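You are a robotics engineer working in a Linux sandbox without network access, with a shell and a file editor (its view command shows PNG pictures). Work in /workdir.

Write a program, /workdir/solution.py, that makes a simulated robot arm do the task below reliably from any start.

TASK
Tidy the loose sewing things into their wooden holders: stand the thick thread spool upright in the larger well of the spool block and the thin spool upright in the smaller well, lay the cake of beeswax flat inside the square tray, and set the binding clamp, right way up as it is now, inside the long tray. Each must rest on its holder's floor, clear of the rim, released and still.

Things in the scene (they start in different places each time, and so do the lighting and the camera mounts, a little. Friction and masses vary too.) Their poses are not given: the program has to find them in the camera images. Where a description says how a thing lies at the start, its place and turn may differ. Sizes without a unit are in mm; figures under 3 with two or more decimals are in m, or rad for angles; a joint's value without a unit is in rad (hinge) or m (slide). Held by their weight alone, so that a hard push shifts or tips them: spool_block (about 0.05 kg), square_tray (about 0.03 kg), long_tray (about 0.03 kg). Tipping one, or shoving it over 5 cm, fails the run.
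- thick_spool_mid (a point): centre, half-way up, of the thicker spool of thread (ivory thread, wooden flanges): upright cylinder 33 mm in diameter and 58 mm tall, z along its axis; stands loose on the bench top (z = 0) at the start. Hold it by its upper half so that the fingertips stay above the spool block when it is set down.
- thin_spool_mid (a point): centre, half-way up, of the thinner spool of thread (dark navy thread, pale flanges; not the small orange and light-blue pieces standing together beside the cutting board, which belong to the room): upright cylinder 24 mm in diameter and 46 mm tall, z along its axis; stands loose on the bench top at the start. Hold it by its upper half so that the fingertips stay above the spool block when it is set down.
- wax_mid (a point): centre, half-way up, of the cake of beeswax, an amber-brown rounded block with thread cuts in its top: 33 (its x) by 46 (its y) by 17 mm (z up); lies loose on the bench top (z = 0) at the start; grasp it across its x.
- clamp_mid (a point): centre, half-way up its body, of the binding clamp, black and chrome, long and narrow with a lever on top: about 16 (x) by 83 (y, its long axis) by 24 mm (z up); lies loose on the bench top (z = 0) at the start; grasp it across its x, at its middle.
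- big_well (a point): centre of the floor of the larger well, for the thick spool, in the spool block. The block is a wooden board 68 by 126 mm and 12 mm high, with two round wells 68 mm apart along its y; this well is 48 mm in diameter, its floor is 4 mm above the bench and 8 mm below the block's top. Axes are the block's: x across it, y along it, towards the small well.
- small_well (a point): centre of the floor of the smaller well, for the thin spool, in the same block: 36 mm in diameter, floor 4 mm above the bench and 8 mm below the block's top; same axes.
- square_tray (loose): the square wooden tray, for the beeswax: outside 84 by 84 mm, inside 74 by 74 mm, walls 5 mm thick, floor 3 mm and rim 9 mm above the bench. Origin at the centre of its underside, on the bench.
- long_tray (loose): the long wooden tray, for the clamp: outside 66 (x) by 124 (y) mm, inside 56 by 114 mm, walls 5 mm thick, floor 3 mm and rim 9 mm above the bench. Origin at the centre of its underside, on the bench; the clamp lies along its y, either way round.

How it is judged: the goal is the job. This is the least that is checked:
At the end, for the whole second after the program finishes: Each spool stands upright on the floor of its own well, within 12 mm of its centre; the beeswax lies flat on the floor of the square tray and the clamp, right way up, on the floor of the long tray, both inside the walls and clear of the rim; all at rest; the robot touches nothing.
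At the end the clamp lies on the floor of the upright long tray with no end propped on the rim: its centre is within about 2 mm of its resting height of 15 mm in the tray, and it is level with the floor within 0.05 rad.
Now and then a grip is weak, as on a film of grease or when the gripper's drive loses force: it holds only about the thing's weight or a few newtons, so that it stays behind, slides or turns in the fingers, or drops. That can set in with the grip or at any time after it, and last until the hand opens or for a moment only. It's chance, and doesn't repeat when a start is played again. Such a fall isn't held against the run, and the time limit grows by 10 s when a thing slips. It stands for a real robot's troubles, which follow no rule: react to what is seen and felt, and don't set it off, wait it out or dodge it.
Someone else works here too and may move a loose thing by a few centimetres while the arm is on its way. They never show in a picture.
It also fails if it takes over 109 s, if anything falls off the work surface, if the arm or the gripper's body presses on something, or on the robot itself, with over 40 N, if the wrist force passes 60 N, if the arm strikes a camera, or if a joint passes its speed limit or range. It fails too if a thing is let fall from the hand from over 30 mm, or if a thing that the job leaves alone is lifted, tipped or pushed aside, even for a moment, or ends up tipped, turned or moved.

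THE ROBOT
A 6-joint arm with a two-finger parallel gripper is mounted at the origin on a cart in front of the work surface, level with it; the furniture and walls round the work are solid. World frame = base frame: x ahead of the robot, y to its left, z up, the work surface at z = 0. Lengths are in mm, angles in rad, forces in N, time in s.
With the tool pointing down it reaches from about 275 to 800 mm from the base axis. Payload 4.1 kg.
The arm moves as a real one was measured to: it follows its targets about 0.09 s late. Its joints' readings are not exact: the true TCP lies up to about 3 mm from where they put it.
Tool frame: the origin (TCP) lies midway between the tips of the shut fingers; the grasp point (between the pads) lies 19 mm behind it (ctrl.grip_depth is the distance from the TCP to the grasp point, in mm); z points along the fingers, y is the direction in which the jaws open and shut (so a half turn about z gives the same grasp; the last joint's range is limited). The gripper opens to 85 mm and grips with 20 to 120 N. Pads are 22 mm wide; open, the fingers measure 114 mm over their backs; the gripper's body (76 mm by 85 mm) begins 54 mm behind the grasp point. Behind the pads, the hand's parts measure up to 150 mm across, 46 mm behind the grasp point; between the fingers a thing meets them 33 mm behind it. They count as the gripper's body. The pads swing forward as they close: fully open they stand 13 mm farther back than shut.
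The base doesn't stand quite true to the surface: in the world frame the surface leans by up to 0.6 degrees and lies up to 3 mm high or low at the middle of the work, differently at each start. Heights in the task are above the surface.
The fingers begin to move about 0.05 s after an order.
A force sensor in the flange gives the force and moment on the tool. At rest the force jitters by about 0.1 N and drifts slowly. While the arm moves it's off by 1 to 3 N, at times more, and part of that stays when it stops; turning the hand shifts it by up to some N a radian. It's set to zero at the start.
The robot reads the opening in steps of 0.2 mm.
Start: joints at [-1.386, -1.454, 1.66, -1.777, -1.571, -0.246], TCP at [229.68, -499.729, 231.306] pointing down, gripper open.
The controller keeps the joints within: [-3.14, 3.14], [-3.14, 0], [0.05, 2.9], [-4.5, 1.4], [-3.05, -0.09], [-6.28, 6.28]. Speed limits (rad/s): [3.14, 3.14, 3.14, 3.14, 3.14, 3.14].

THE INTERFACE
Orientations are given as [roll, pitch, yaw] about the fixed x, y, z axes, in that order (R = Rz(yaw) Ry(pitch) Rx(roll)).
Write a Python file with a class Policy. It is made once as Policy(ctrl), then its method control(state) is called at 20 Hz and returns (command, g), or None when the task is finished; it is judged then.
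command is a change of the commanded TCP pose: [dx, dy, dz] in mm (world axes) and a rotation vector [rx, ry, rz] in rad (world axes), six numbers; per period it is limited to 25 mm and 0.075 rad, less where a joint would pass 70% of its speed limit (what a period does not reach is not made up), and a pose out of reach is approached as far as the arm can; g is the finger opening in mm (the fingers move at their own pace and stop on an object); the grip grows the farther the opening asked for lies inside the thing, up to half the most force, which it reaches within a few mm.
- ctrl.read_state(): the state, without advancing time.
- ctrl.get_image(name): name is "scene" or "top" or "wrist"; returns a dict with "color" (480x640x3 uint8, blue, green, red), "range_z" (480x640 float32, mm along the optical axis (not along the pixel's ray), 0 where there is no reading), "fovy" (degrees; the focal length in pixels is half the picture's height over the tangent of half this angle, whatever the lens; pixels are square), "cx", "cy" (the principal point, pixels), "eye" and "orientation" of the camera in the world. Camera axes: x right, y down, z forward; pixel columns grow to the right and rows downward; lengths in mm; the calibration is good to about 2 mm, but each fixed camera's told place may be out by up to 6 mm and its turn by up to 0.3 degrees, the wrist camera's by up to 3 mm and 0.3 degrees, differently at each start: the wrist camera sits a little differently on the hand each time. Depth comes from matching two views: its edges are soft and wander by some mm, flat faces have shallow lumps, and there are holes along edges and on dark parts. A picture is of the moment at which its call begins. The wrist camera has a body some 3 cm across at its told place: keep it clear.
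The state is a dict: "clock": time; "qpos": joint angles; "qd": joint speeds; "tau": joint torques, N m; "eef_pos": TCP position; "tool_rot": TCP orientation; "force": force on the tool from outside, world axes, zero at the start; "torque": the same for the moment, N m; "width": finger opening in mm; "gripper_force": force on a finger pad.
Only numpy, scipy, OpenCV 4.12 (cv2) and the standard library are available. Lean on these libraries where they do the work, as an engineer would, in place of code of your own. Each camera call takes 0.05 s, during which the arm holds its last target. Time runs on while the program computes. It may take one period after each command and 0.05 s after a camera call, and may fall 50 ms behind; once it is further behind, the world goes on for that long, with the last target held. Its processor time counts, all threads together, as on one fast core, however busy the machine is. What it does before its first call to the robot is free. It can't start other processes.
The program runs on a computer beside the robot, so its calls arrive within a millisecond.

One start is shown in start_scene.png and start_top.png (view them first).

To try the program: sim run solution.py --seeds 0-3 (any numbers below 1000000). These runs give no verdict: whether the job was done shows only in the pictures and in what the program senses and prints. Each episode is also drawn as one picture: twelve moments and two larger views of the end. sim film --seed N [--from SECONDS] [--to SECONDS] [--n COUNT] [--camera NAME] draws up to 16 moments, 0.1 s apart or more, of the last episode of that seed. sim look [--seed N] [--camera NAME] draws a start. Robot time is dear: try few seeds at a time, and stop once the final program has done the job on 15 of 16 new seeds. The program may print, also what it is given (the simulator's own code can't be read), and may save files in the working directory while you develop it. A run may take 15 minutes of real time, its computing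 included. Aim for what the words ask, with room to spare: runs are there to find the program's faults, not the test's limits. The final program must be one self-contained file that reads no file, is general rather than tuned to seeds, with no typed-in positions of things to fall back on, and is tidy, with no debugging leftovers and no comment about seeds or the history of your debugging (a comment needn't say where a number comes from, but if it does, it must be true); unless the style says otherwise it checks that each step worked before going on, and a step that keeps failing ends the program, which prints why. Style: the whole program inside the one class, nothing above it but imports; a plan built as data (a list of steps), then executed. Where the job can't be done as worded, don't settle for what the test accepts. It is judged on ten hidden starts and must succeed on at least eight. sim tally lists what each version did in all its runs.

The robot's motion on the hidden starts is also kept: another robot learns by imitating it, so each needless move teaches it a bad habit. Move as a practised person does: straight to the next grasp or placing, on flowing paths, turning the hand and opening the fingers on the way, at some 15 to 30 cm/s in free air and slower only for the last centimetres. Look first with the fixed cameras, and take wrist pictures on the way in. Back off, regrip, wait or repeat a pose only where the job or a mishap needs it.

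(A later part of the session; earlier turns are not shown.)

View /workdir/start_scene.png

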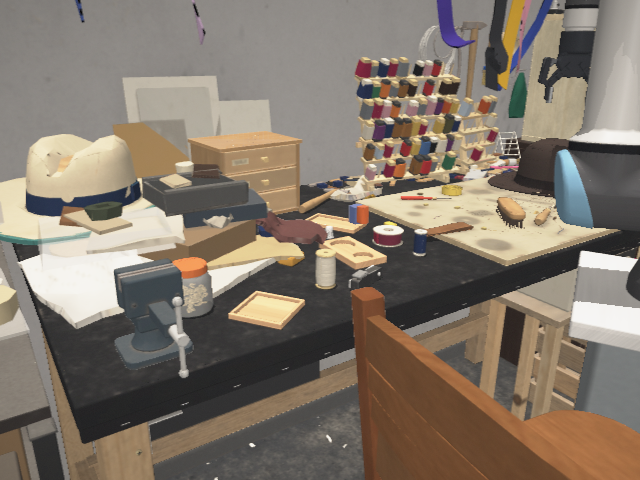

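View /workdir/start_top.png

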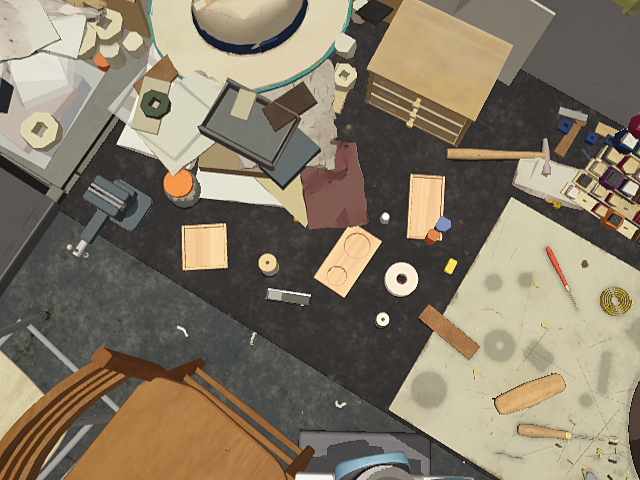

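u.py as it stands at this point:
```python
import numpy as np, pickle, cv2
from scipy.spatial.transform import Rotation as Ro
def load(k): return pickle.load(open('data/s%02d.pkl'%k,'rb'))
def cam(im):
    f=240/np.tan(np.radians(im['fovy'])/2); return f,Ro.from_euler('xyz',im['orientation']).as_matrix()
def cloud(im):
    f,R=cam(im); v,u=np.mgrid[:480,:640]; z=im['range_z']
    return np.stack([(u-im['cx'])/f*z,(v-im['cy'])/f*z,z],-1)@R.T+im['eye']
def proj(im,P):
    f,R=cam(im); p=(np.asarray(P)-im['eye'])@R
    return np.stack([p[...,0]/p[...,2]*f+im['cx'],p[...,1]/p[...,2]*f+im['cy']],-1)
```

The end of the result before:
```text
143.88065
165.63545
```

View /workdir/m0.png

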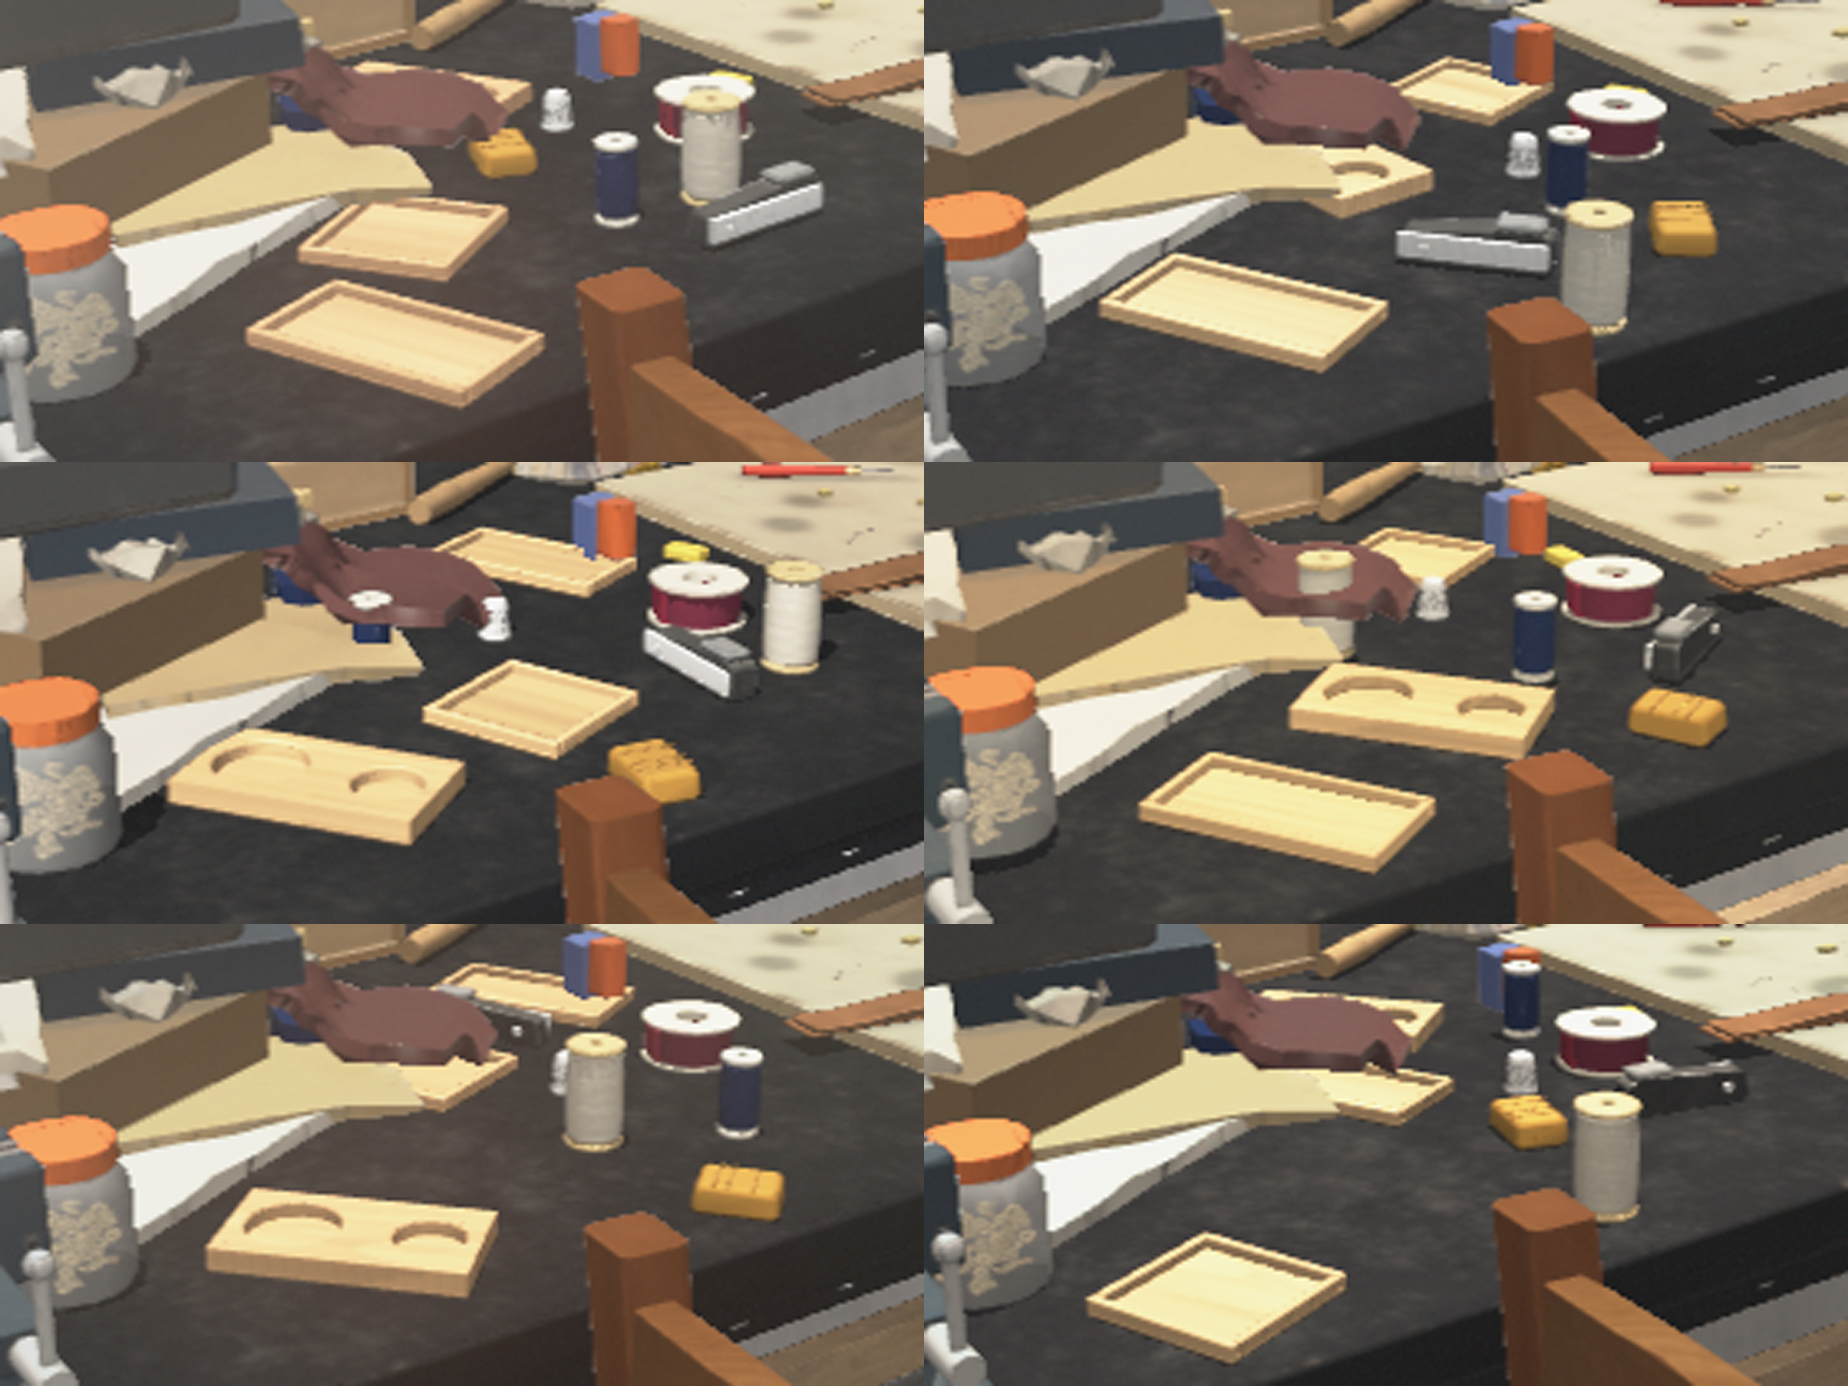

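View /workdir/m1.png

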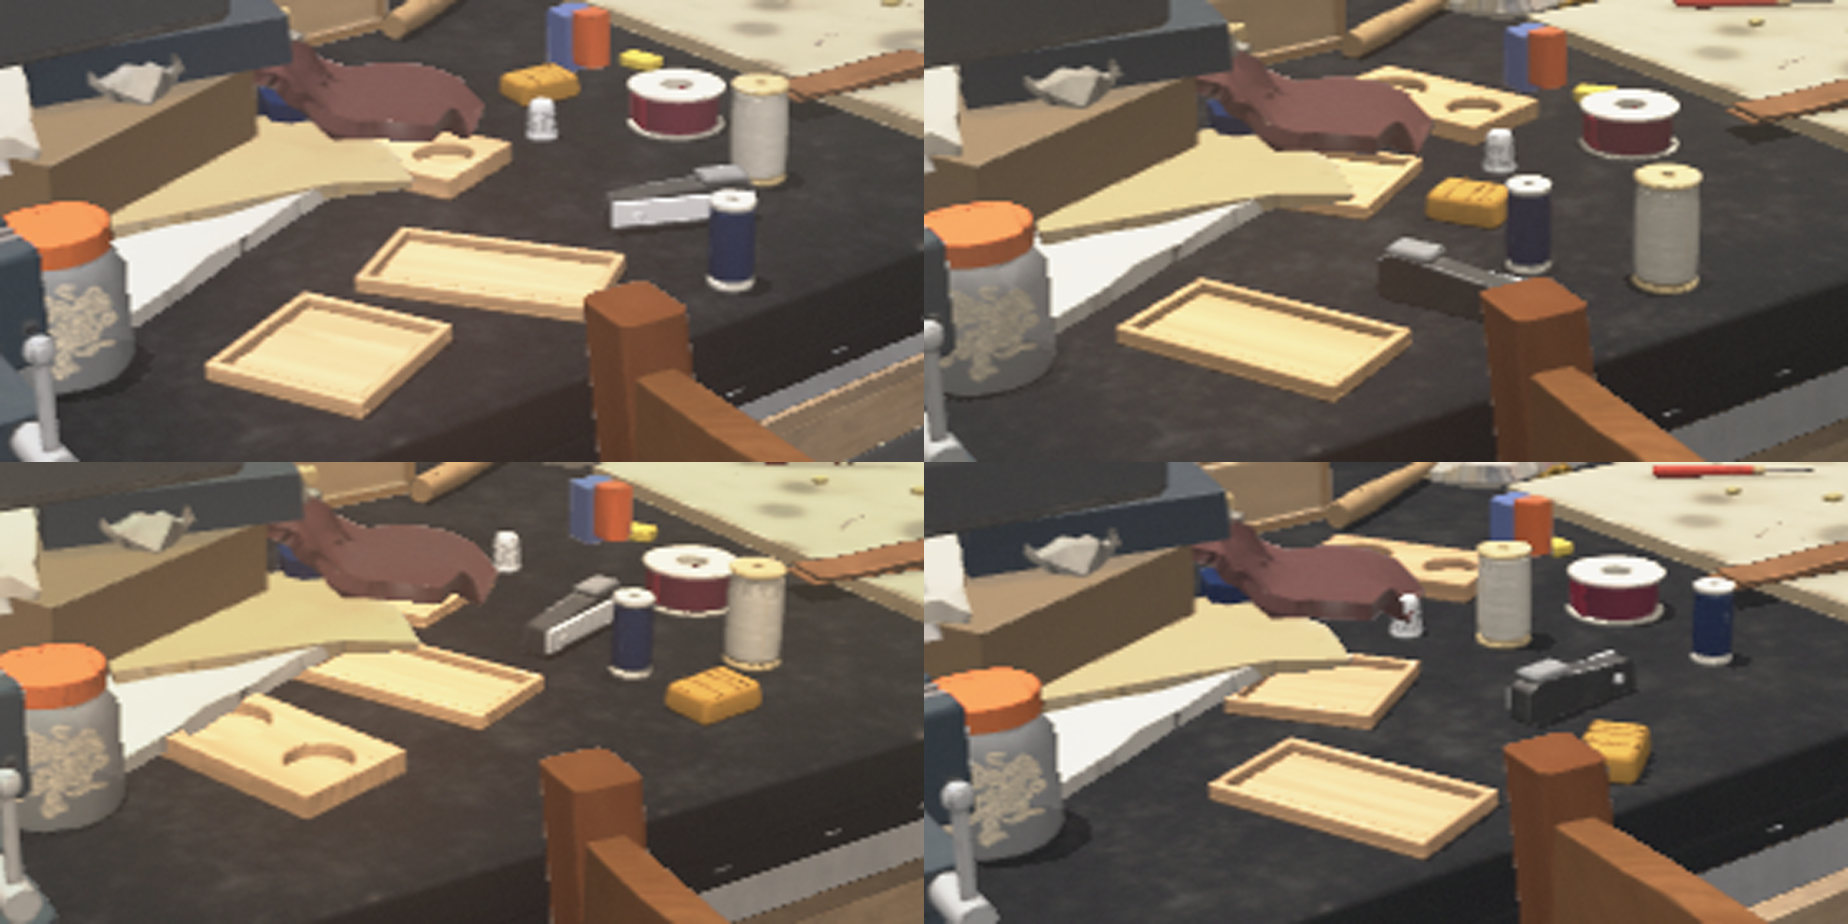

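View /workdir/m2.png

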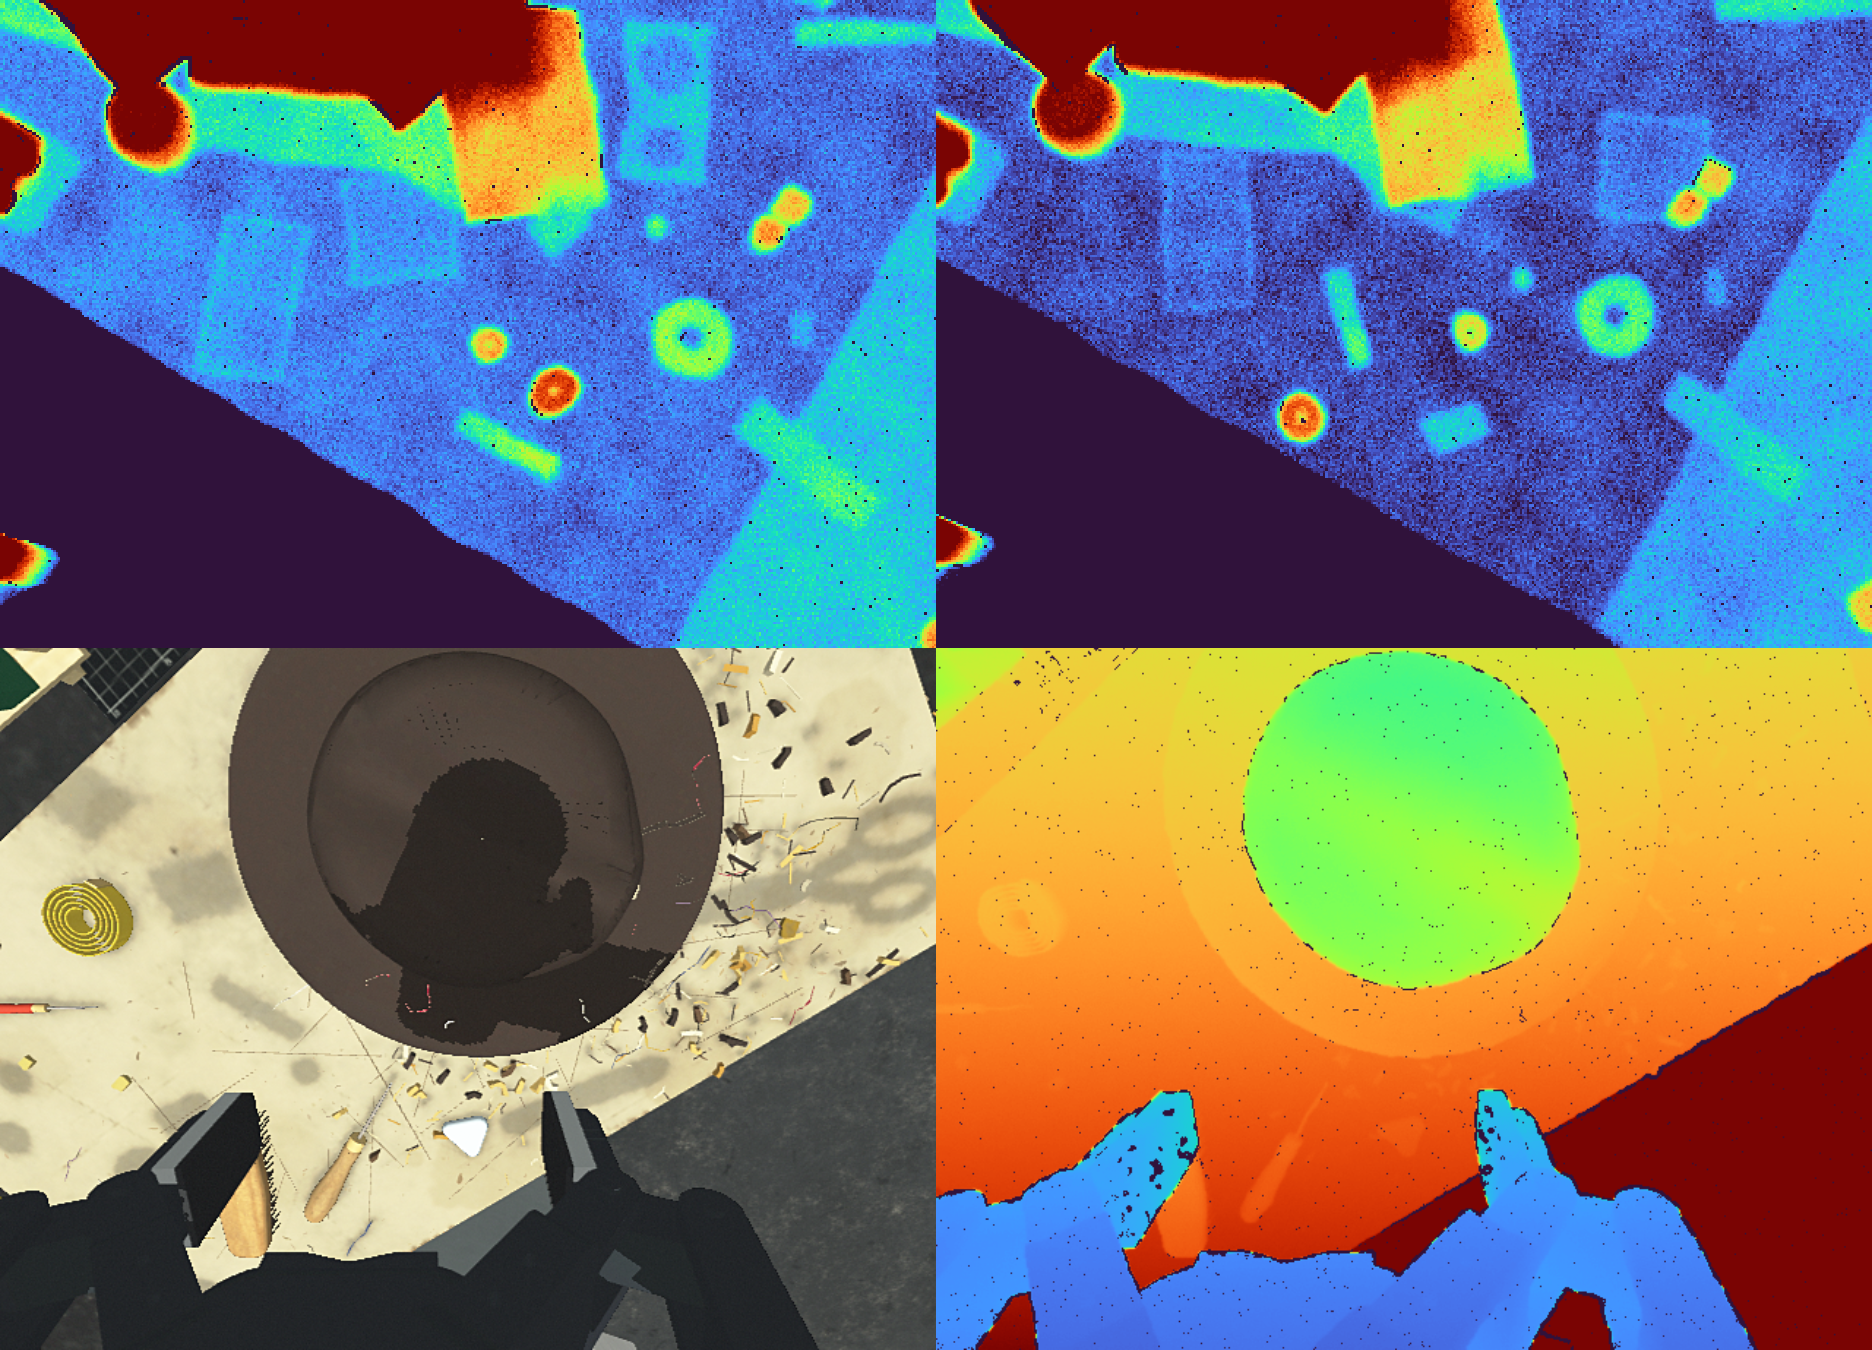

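```bash
cd /workdir; mkdir -p looks; time (for s in $(seq 10 45); do for c in top scene; do f=$(sim look --seed $s --camera $c | awk '{print $2}'); mv $f looks/${c}_$s.png; done; done); python3 -c "
import cv2,numpy as np
print(cv2.imread('looks/top_10.png').shape)
for g in range(2):
  t=[cv2.resize(cv2.imread('looks/top_%d.png'%s)[130:380,150:500],None,fx=1.35,fy=1.35,interpolation=cv2.INTER_CUBIC) for s in range(10+16*g,26+16*g)]
  cv2.imwrite('m%d.png'%g,np.vstack([np.hstack(t[i:i+4]) for i in range(0,16,4)]))
"; sim tally
```

View /workdir/m0.png

View /workdir/m1.png

```text
(480, 640, 3)
version 1, grab.py: 10 runs, on seeds 0-9; peak wrist force 0 N, highest fall 0 mm, largest shift of a thing to be left alone 0 mm
The program as it stands hasn't run.

real	2m19.720s
user	0m2.355s
sys	0m0.562s
```

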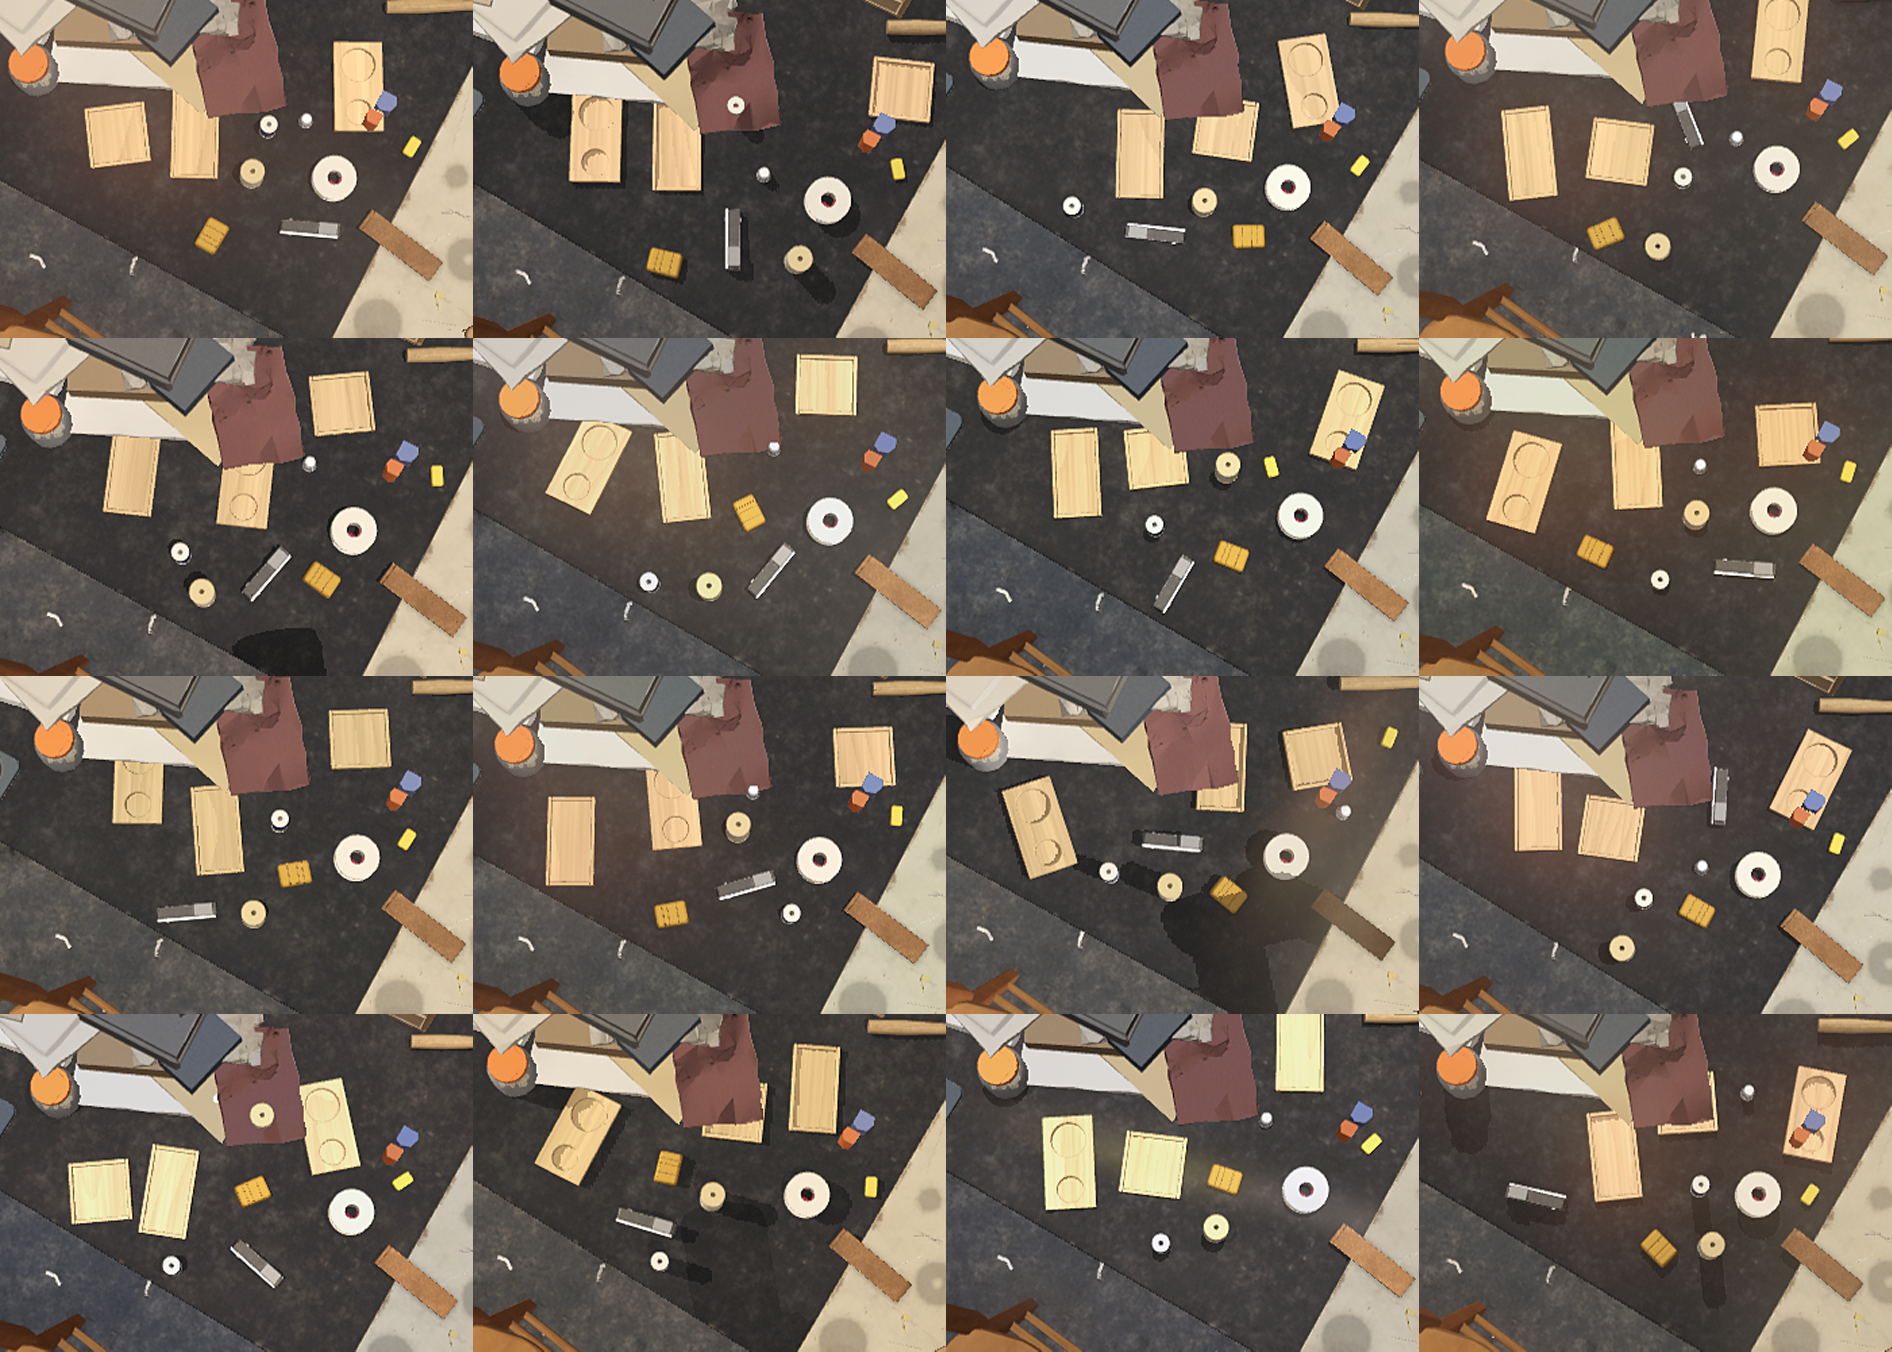

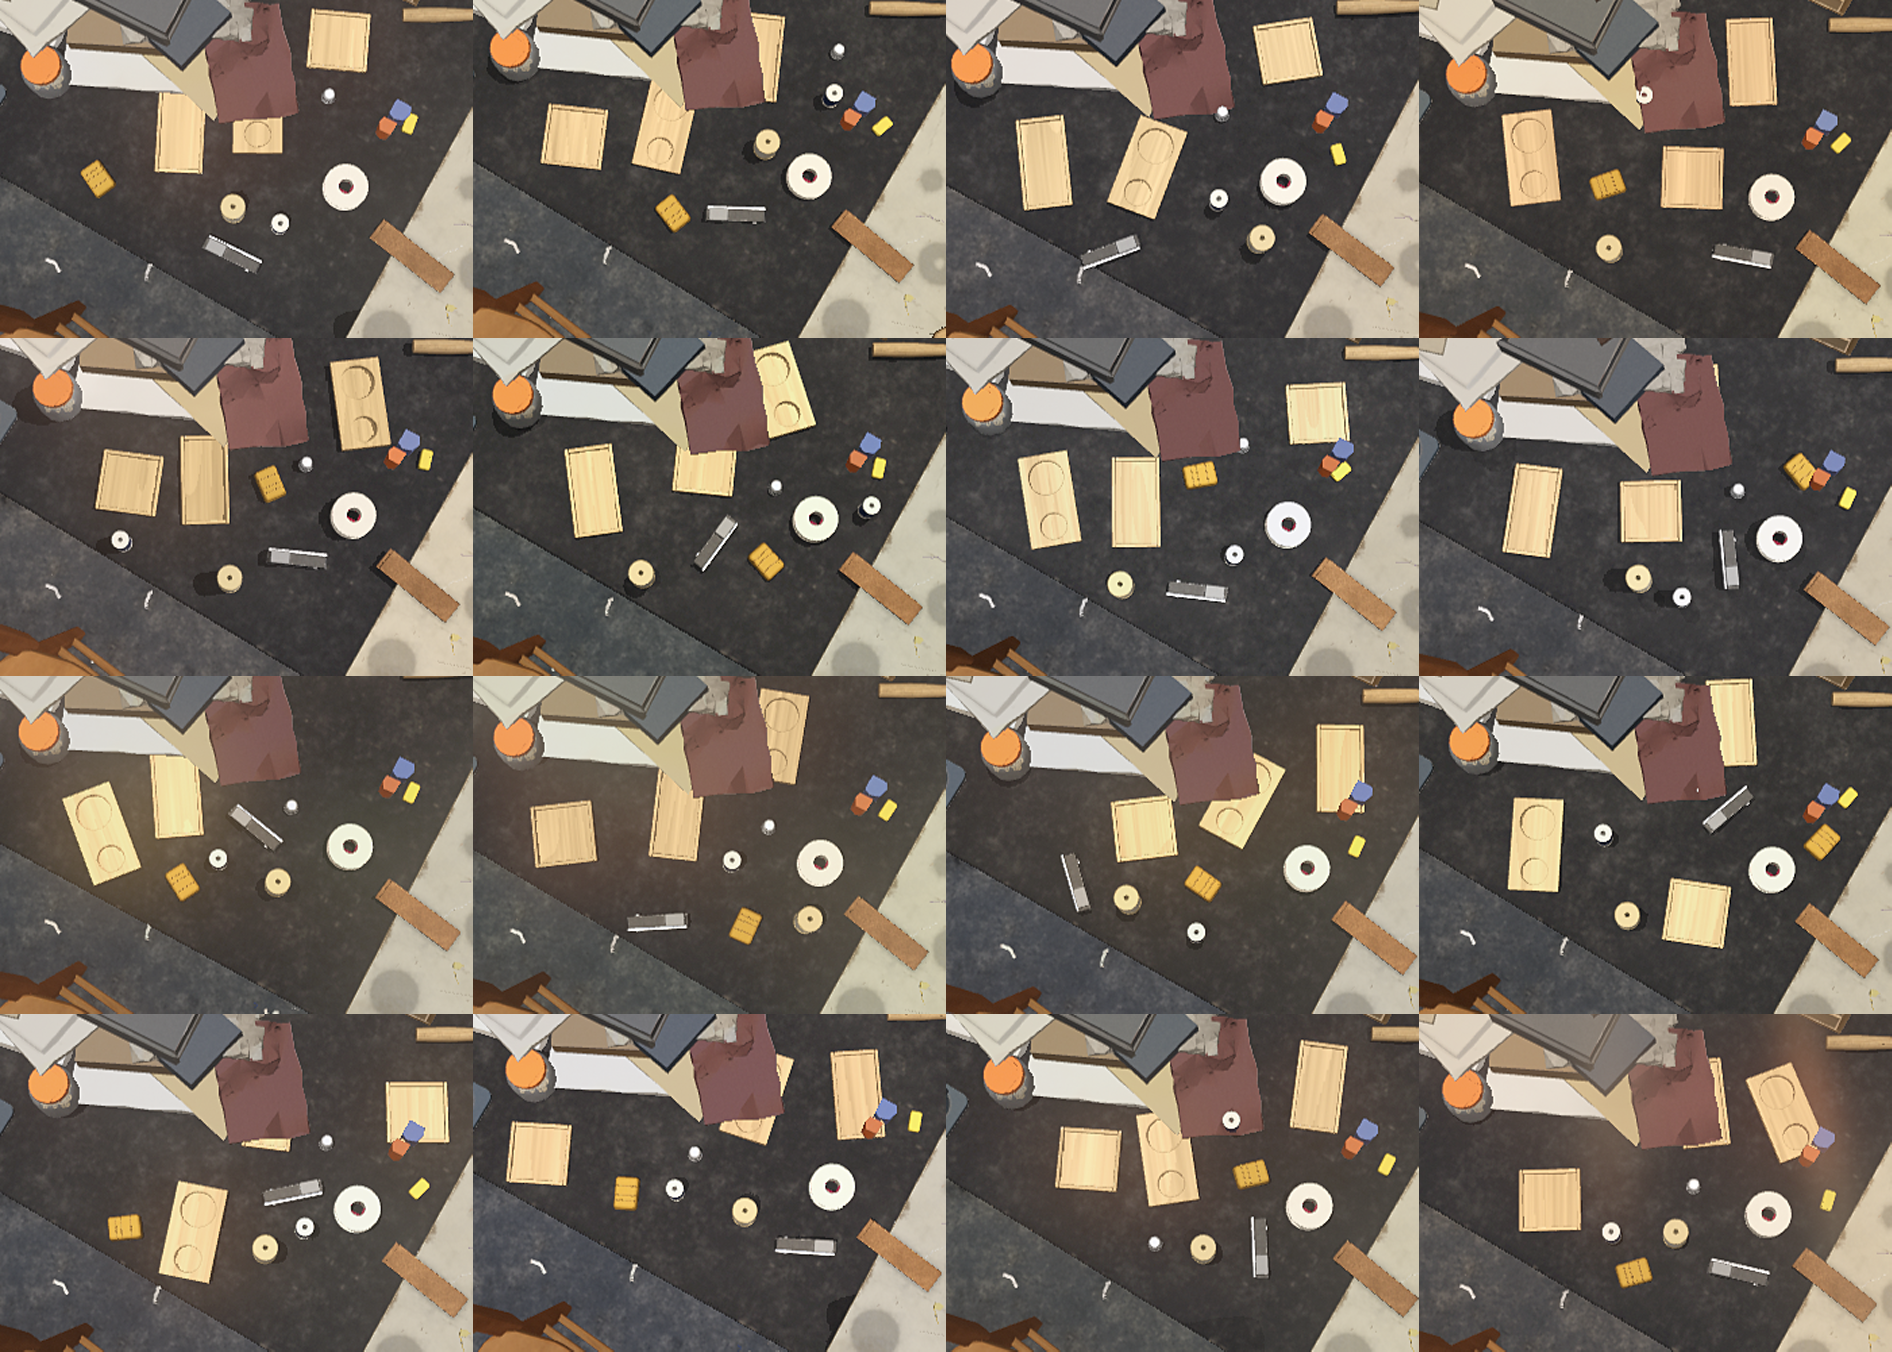

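```bash
cd /workdir; cat > a.py <<'E'
from u import *
import matplotlib; matplotlib.use('Agg'); import matplotlib.pyplot as plt
fig,ax=plt.subplots(2,2,figsize=(19,16))
d=load(7);im=d['top'];P=cloud(im);m=(im['range_z']>0)&(P[...,2]>-20)
ax[0,0].scatter(P[m][:,1],P[m][:,0],c=np.clip(P[m][:,2],0,200),s=4,cmap='nipy_spectral');ax[0,0].set_xlim(650,-450);ax[0,0].set_ylim(100,950);plt.colorbar(ax[0,0].collections[0]);ax[0,0].grid()
ax[0,1].scatter(P[m][:,1],P[m][:,0],c=im['color'][m][:,::-1]/255,s=6);ax[0,1].set_xlim(550,-100);ax[0,1].set_ylim(300,850);ax[0,1].grid()
for k in range(10):
  d=load(k);im=d['wrist'];P=cloud(im);s=d['state'];R=Ro.from_euler('xyz',s['tool_rot']).as_matrix();T=(P-s['eef_pos'])@R
  m=(im['range_z']>0)&(im['range_z']<200)
  t=T[m]; l=t[(t[:,2]>-45)&(t[:,2]<-20)]
  o=[]
  for sg in(1,-1):
    q=l[(l[:,1]*sg>0)]; tip=t[(t[:,1]*sg>0)]
    f=q[(abs(q[:,0])<7)]
    o+=[np.median(f[:,1]) if len(f) else 0,np.percentile(q[:,0],90),np.percentile(tip[:,2],99.7)]
  print(k,((im['eye']-s['eef_pos'])@R).round(1),Ro.from_matrix(R.T@cam(im)[1]).as_euler('xyz').round(3),np.round(o,1))
  if k==0:
    ax[1,0].scatter(t[:,1],t[:,2],c=t[:,0],s=1,cmap='jet');ax[1,0].grid();ax[1,0].set_aspect(1);plt.colorbar(ax[1,0].collections[0])
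    ax[1,1].scatter(t[:,0],t[:,2],c=t[:,1],s=1,cmap='jet');ax[1,1].grid();ax[1,1].set_aspect(1)
plt.tight_layout();plt.savefig('m0.png')
E
python3 a.py
```

View /workdir/m0.png

```text
Traceback (most recent call last):
  File "/workdir/a.py", line 2, in <module>
    import matplotlib; matplotlib.use('Agg'); import matplotlib.pyplot as plt
    ^^^^^^^^^^^^^^^^^
ModuleNotFoundError: No module named 'matplotlib'
```

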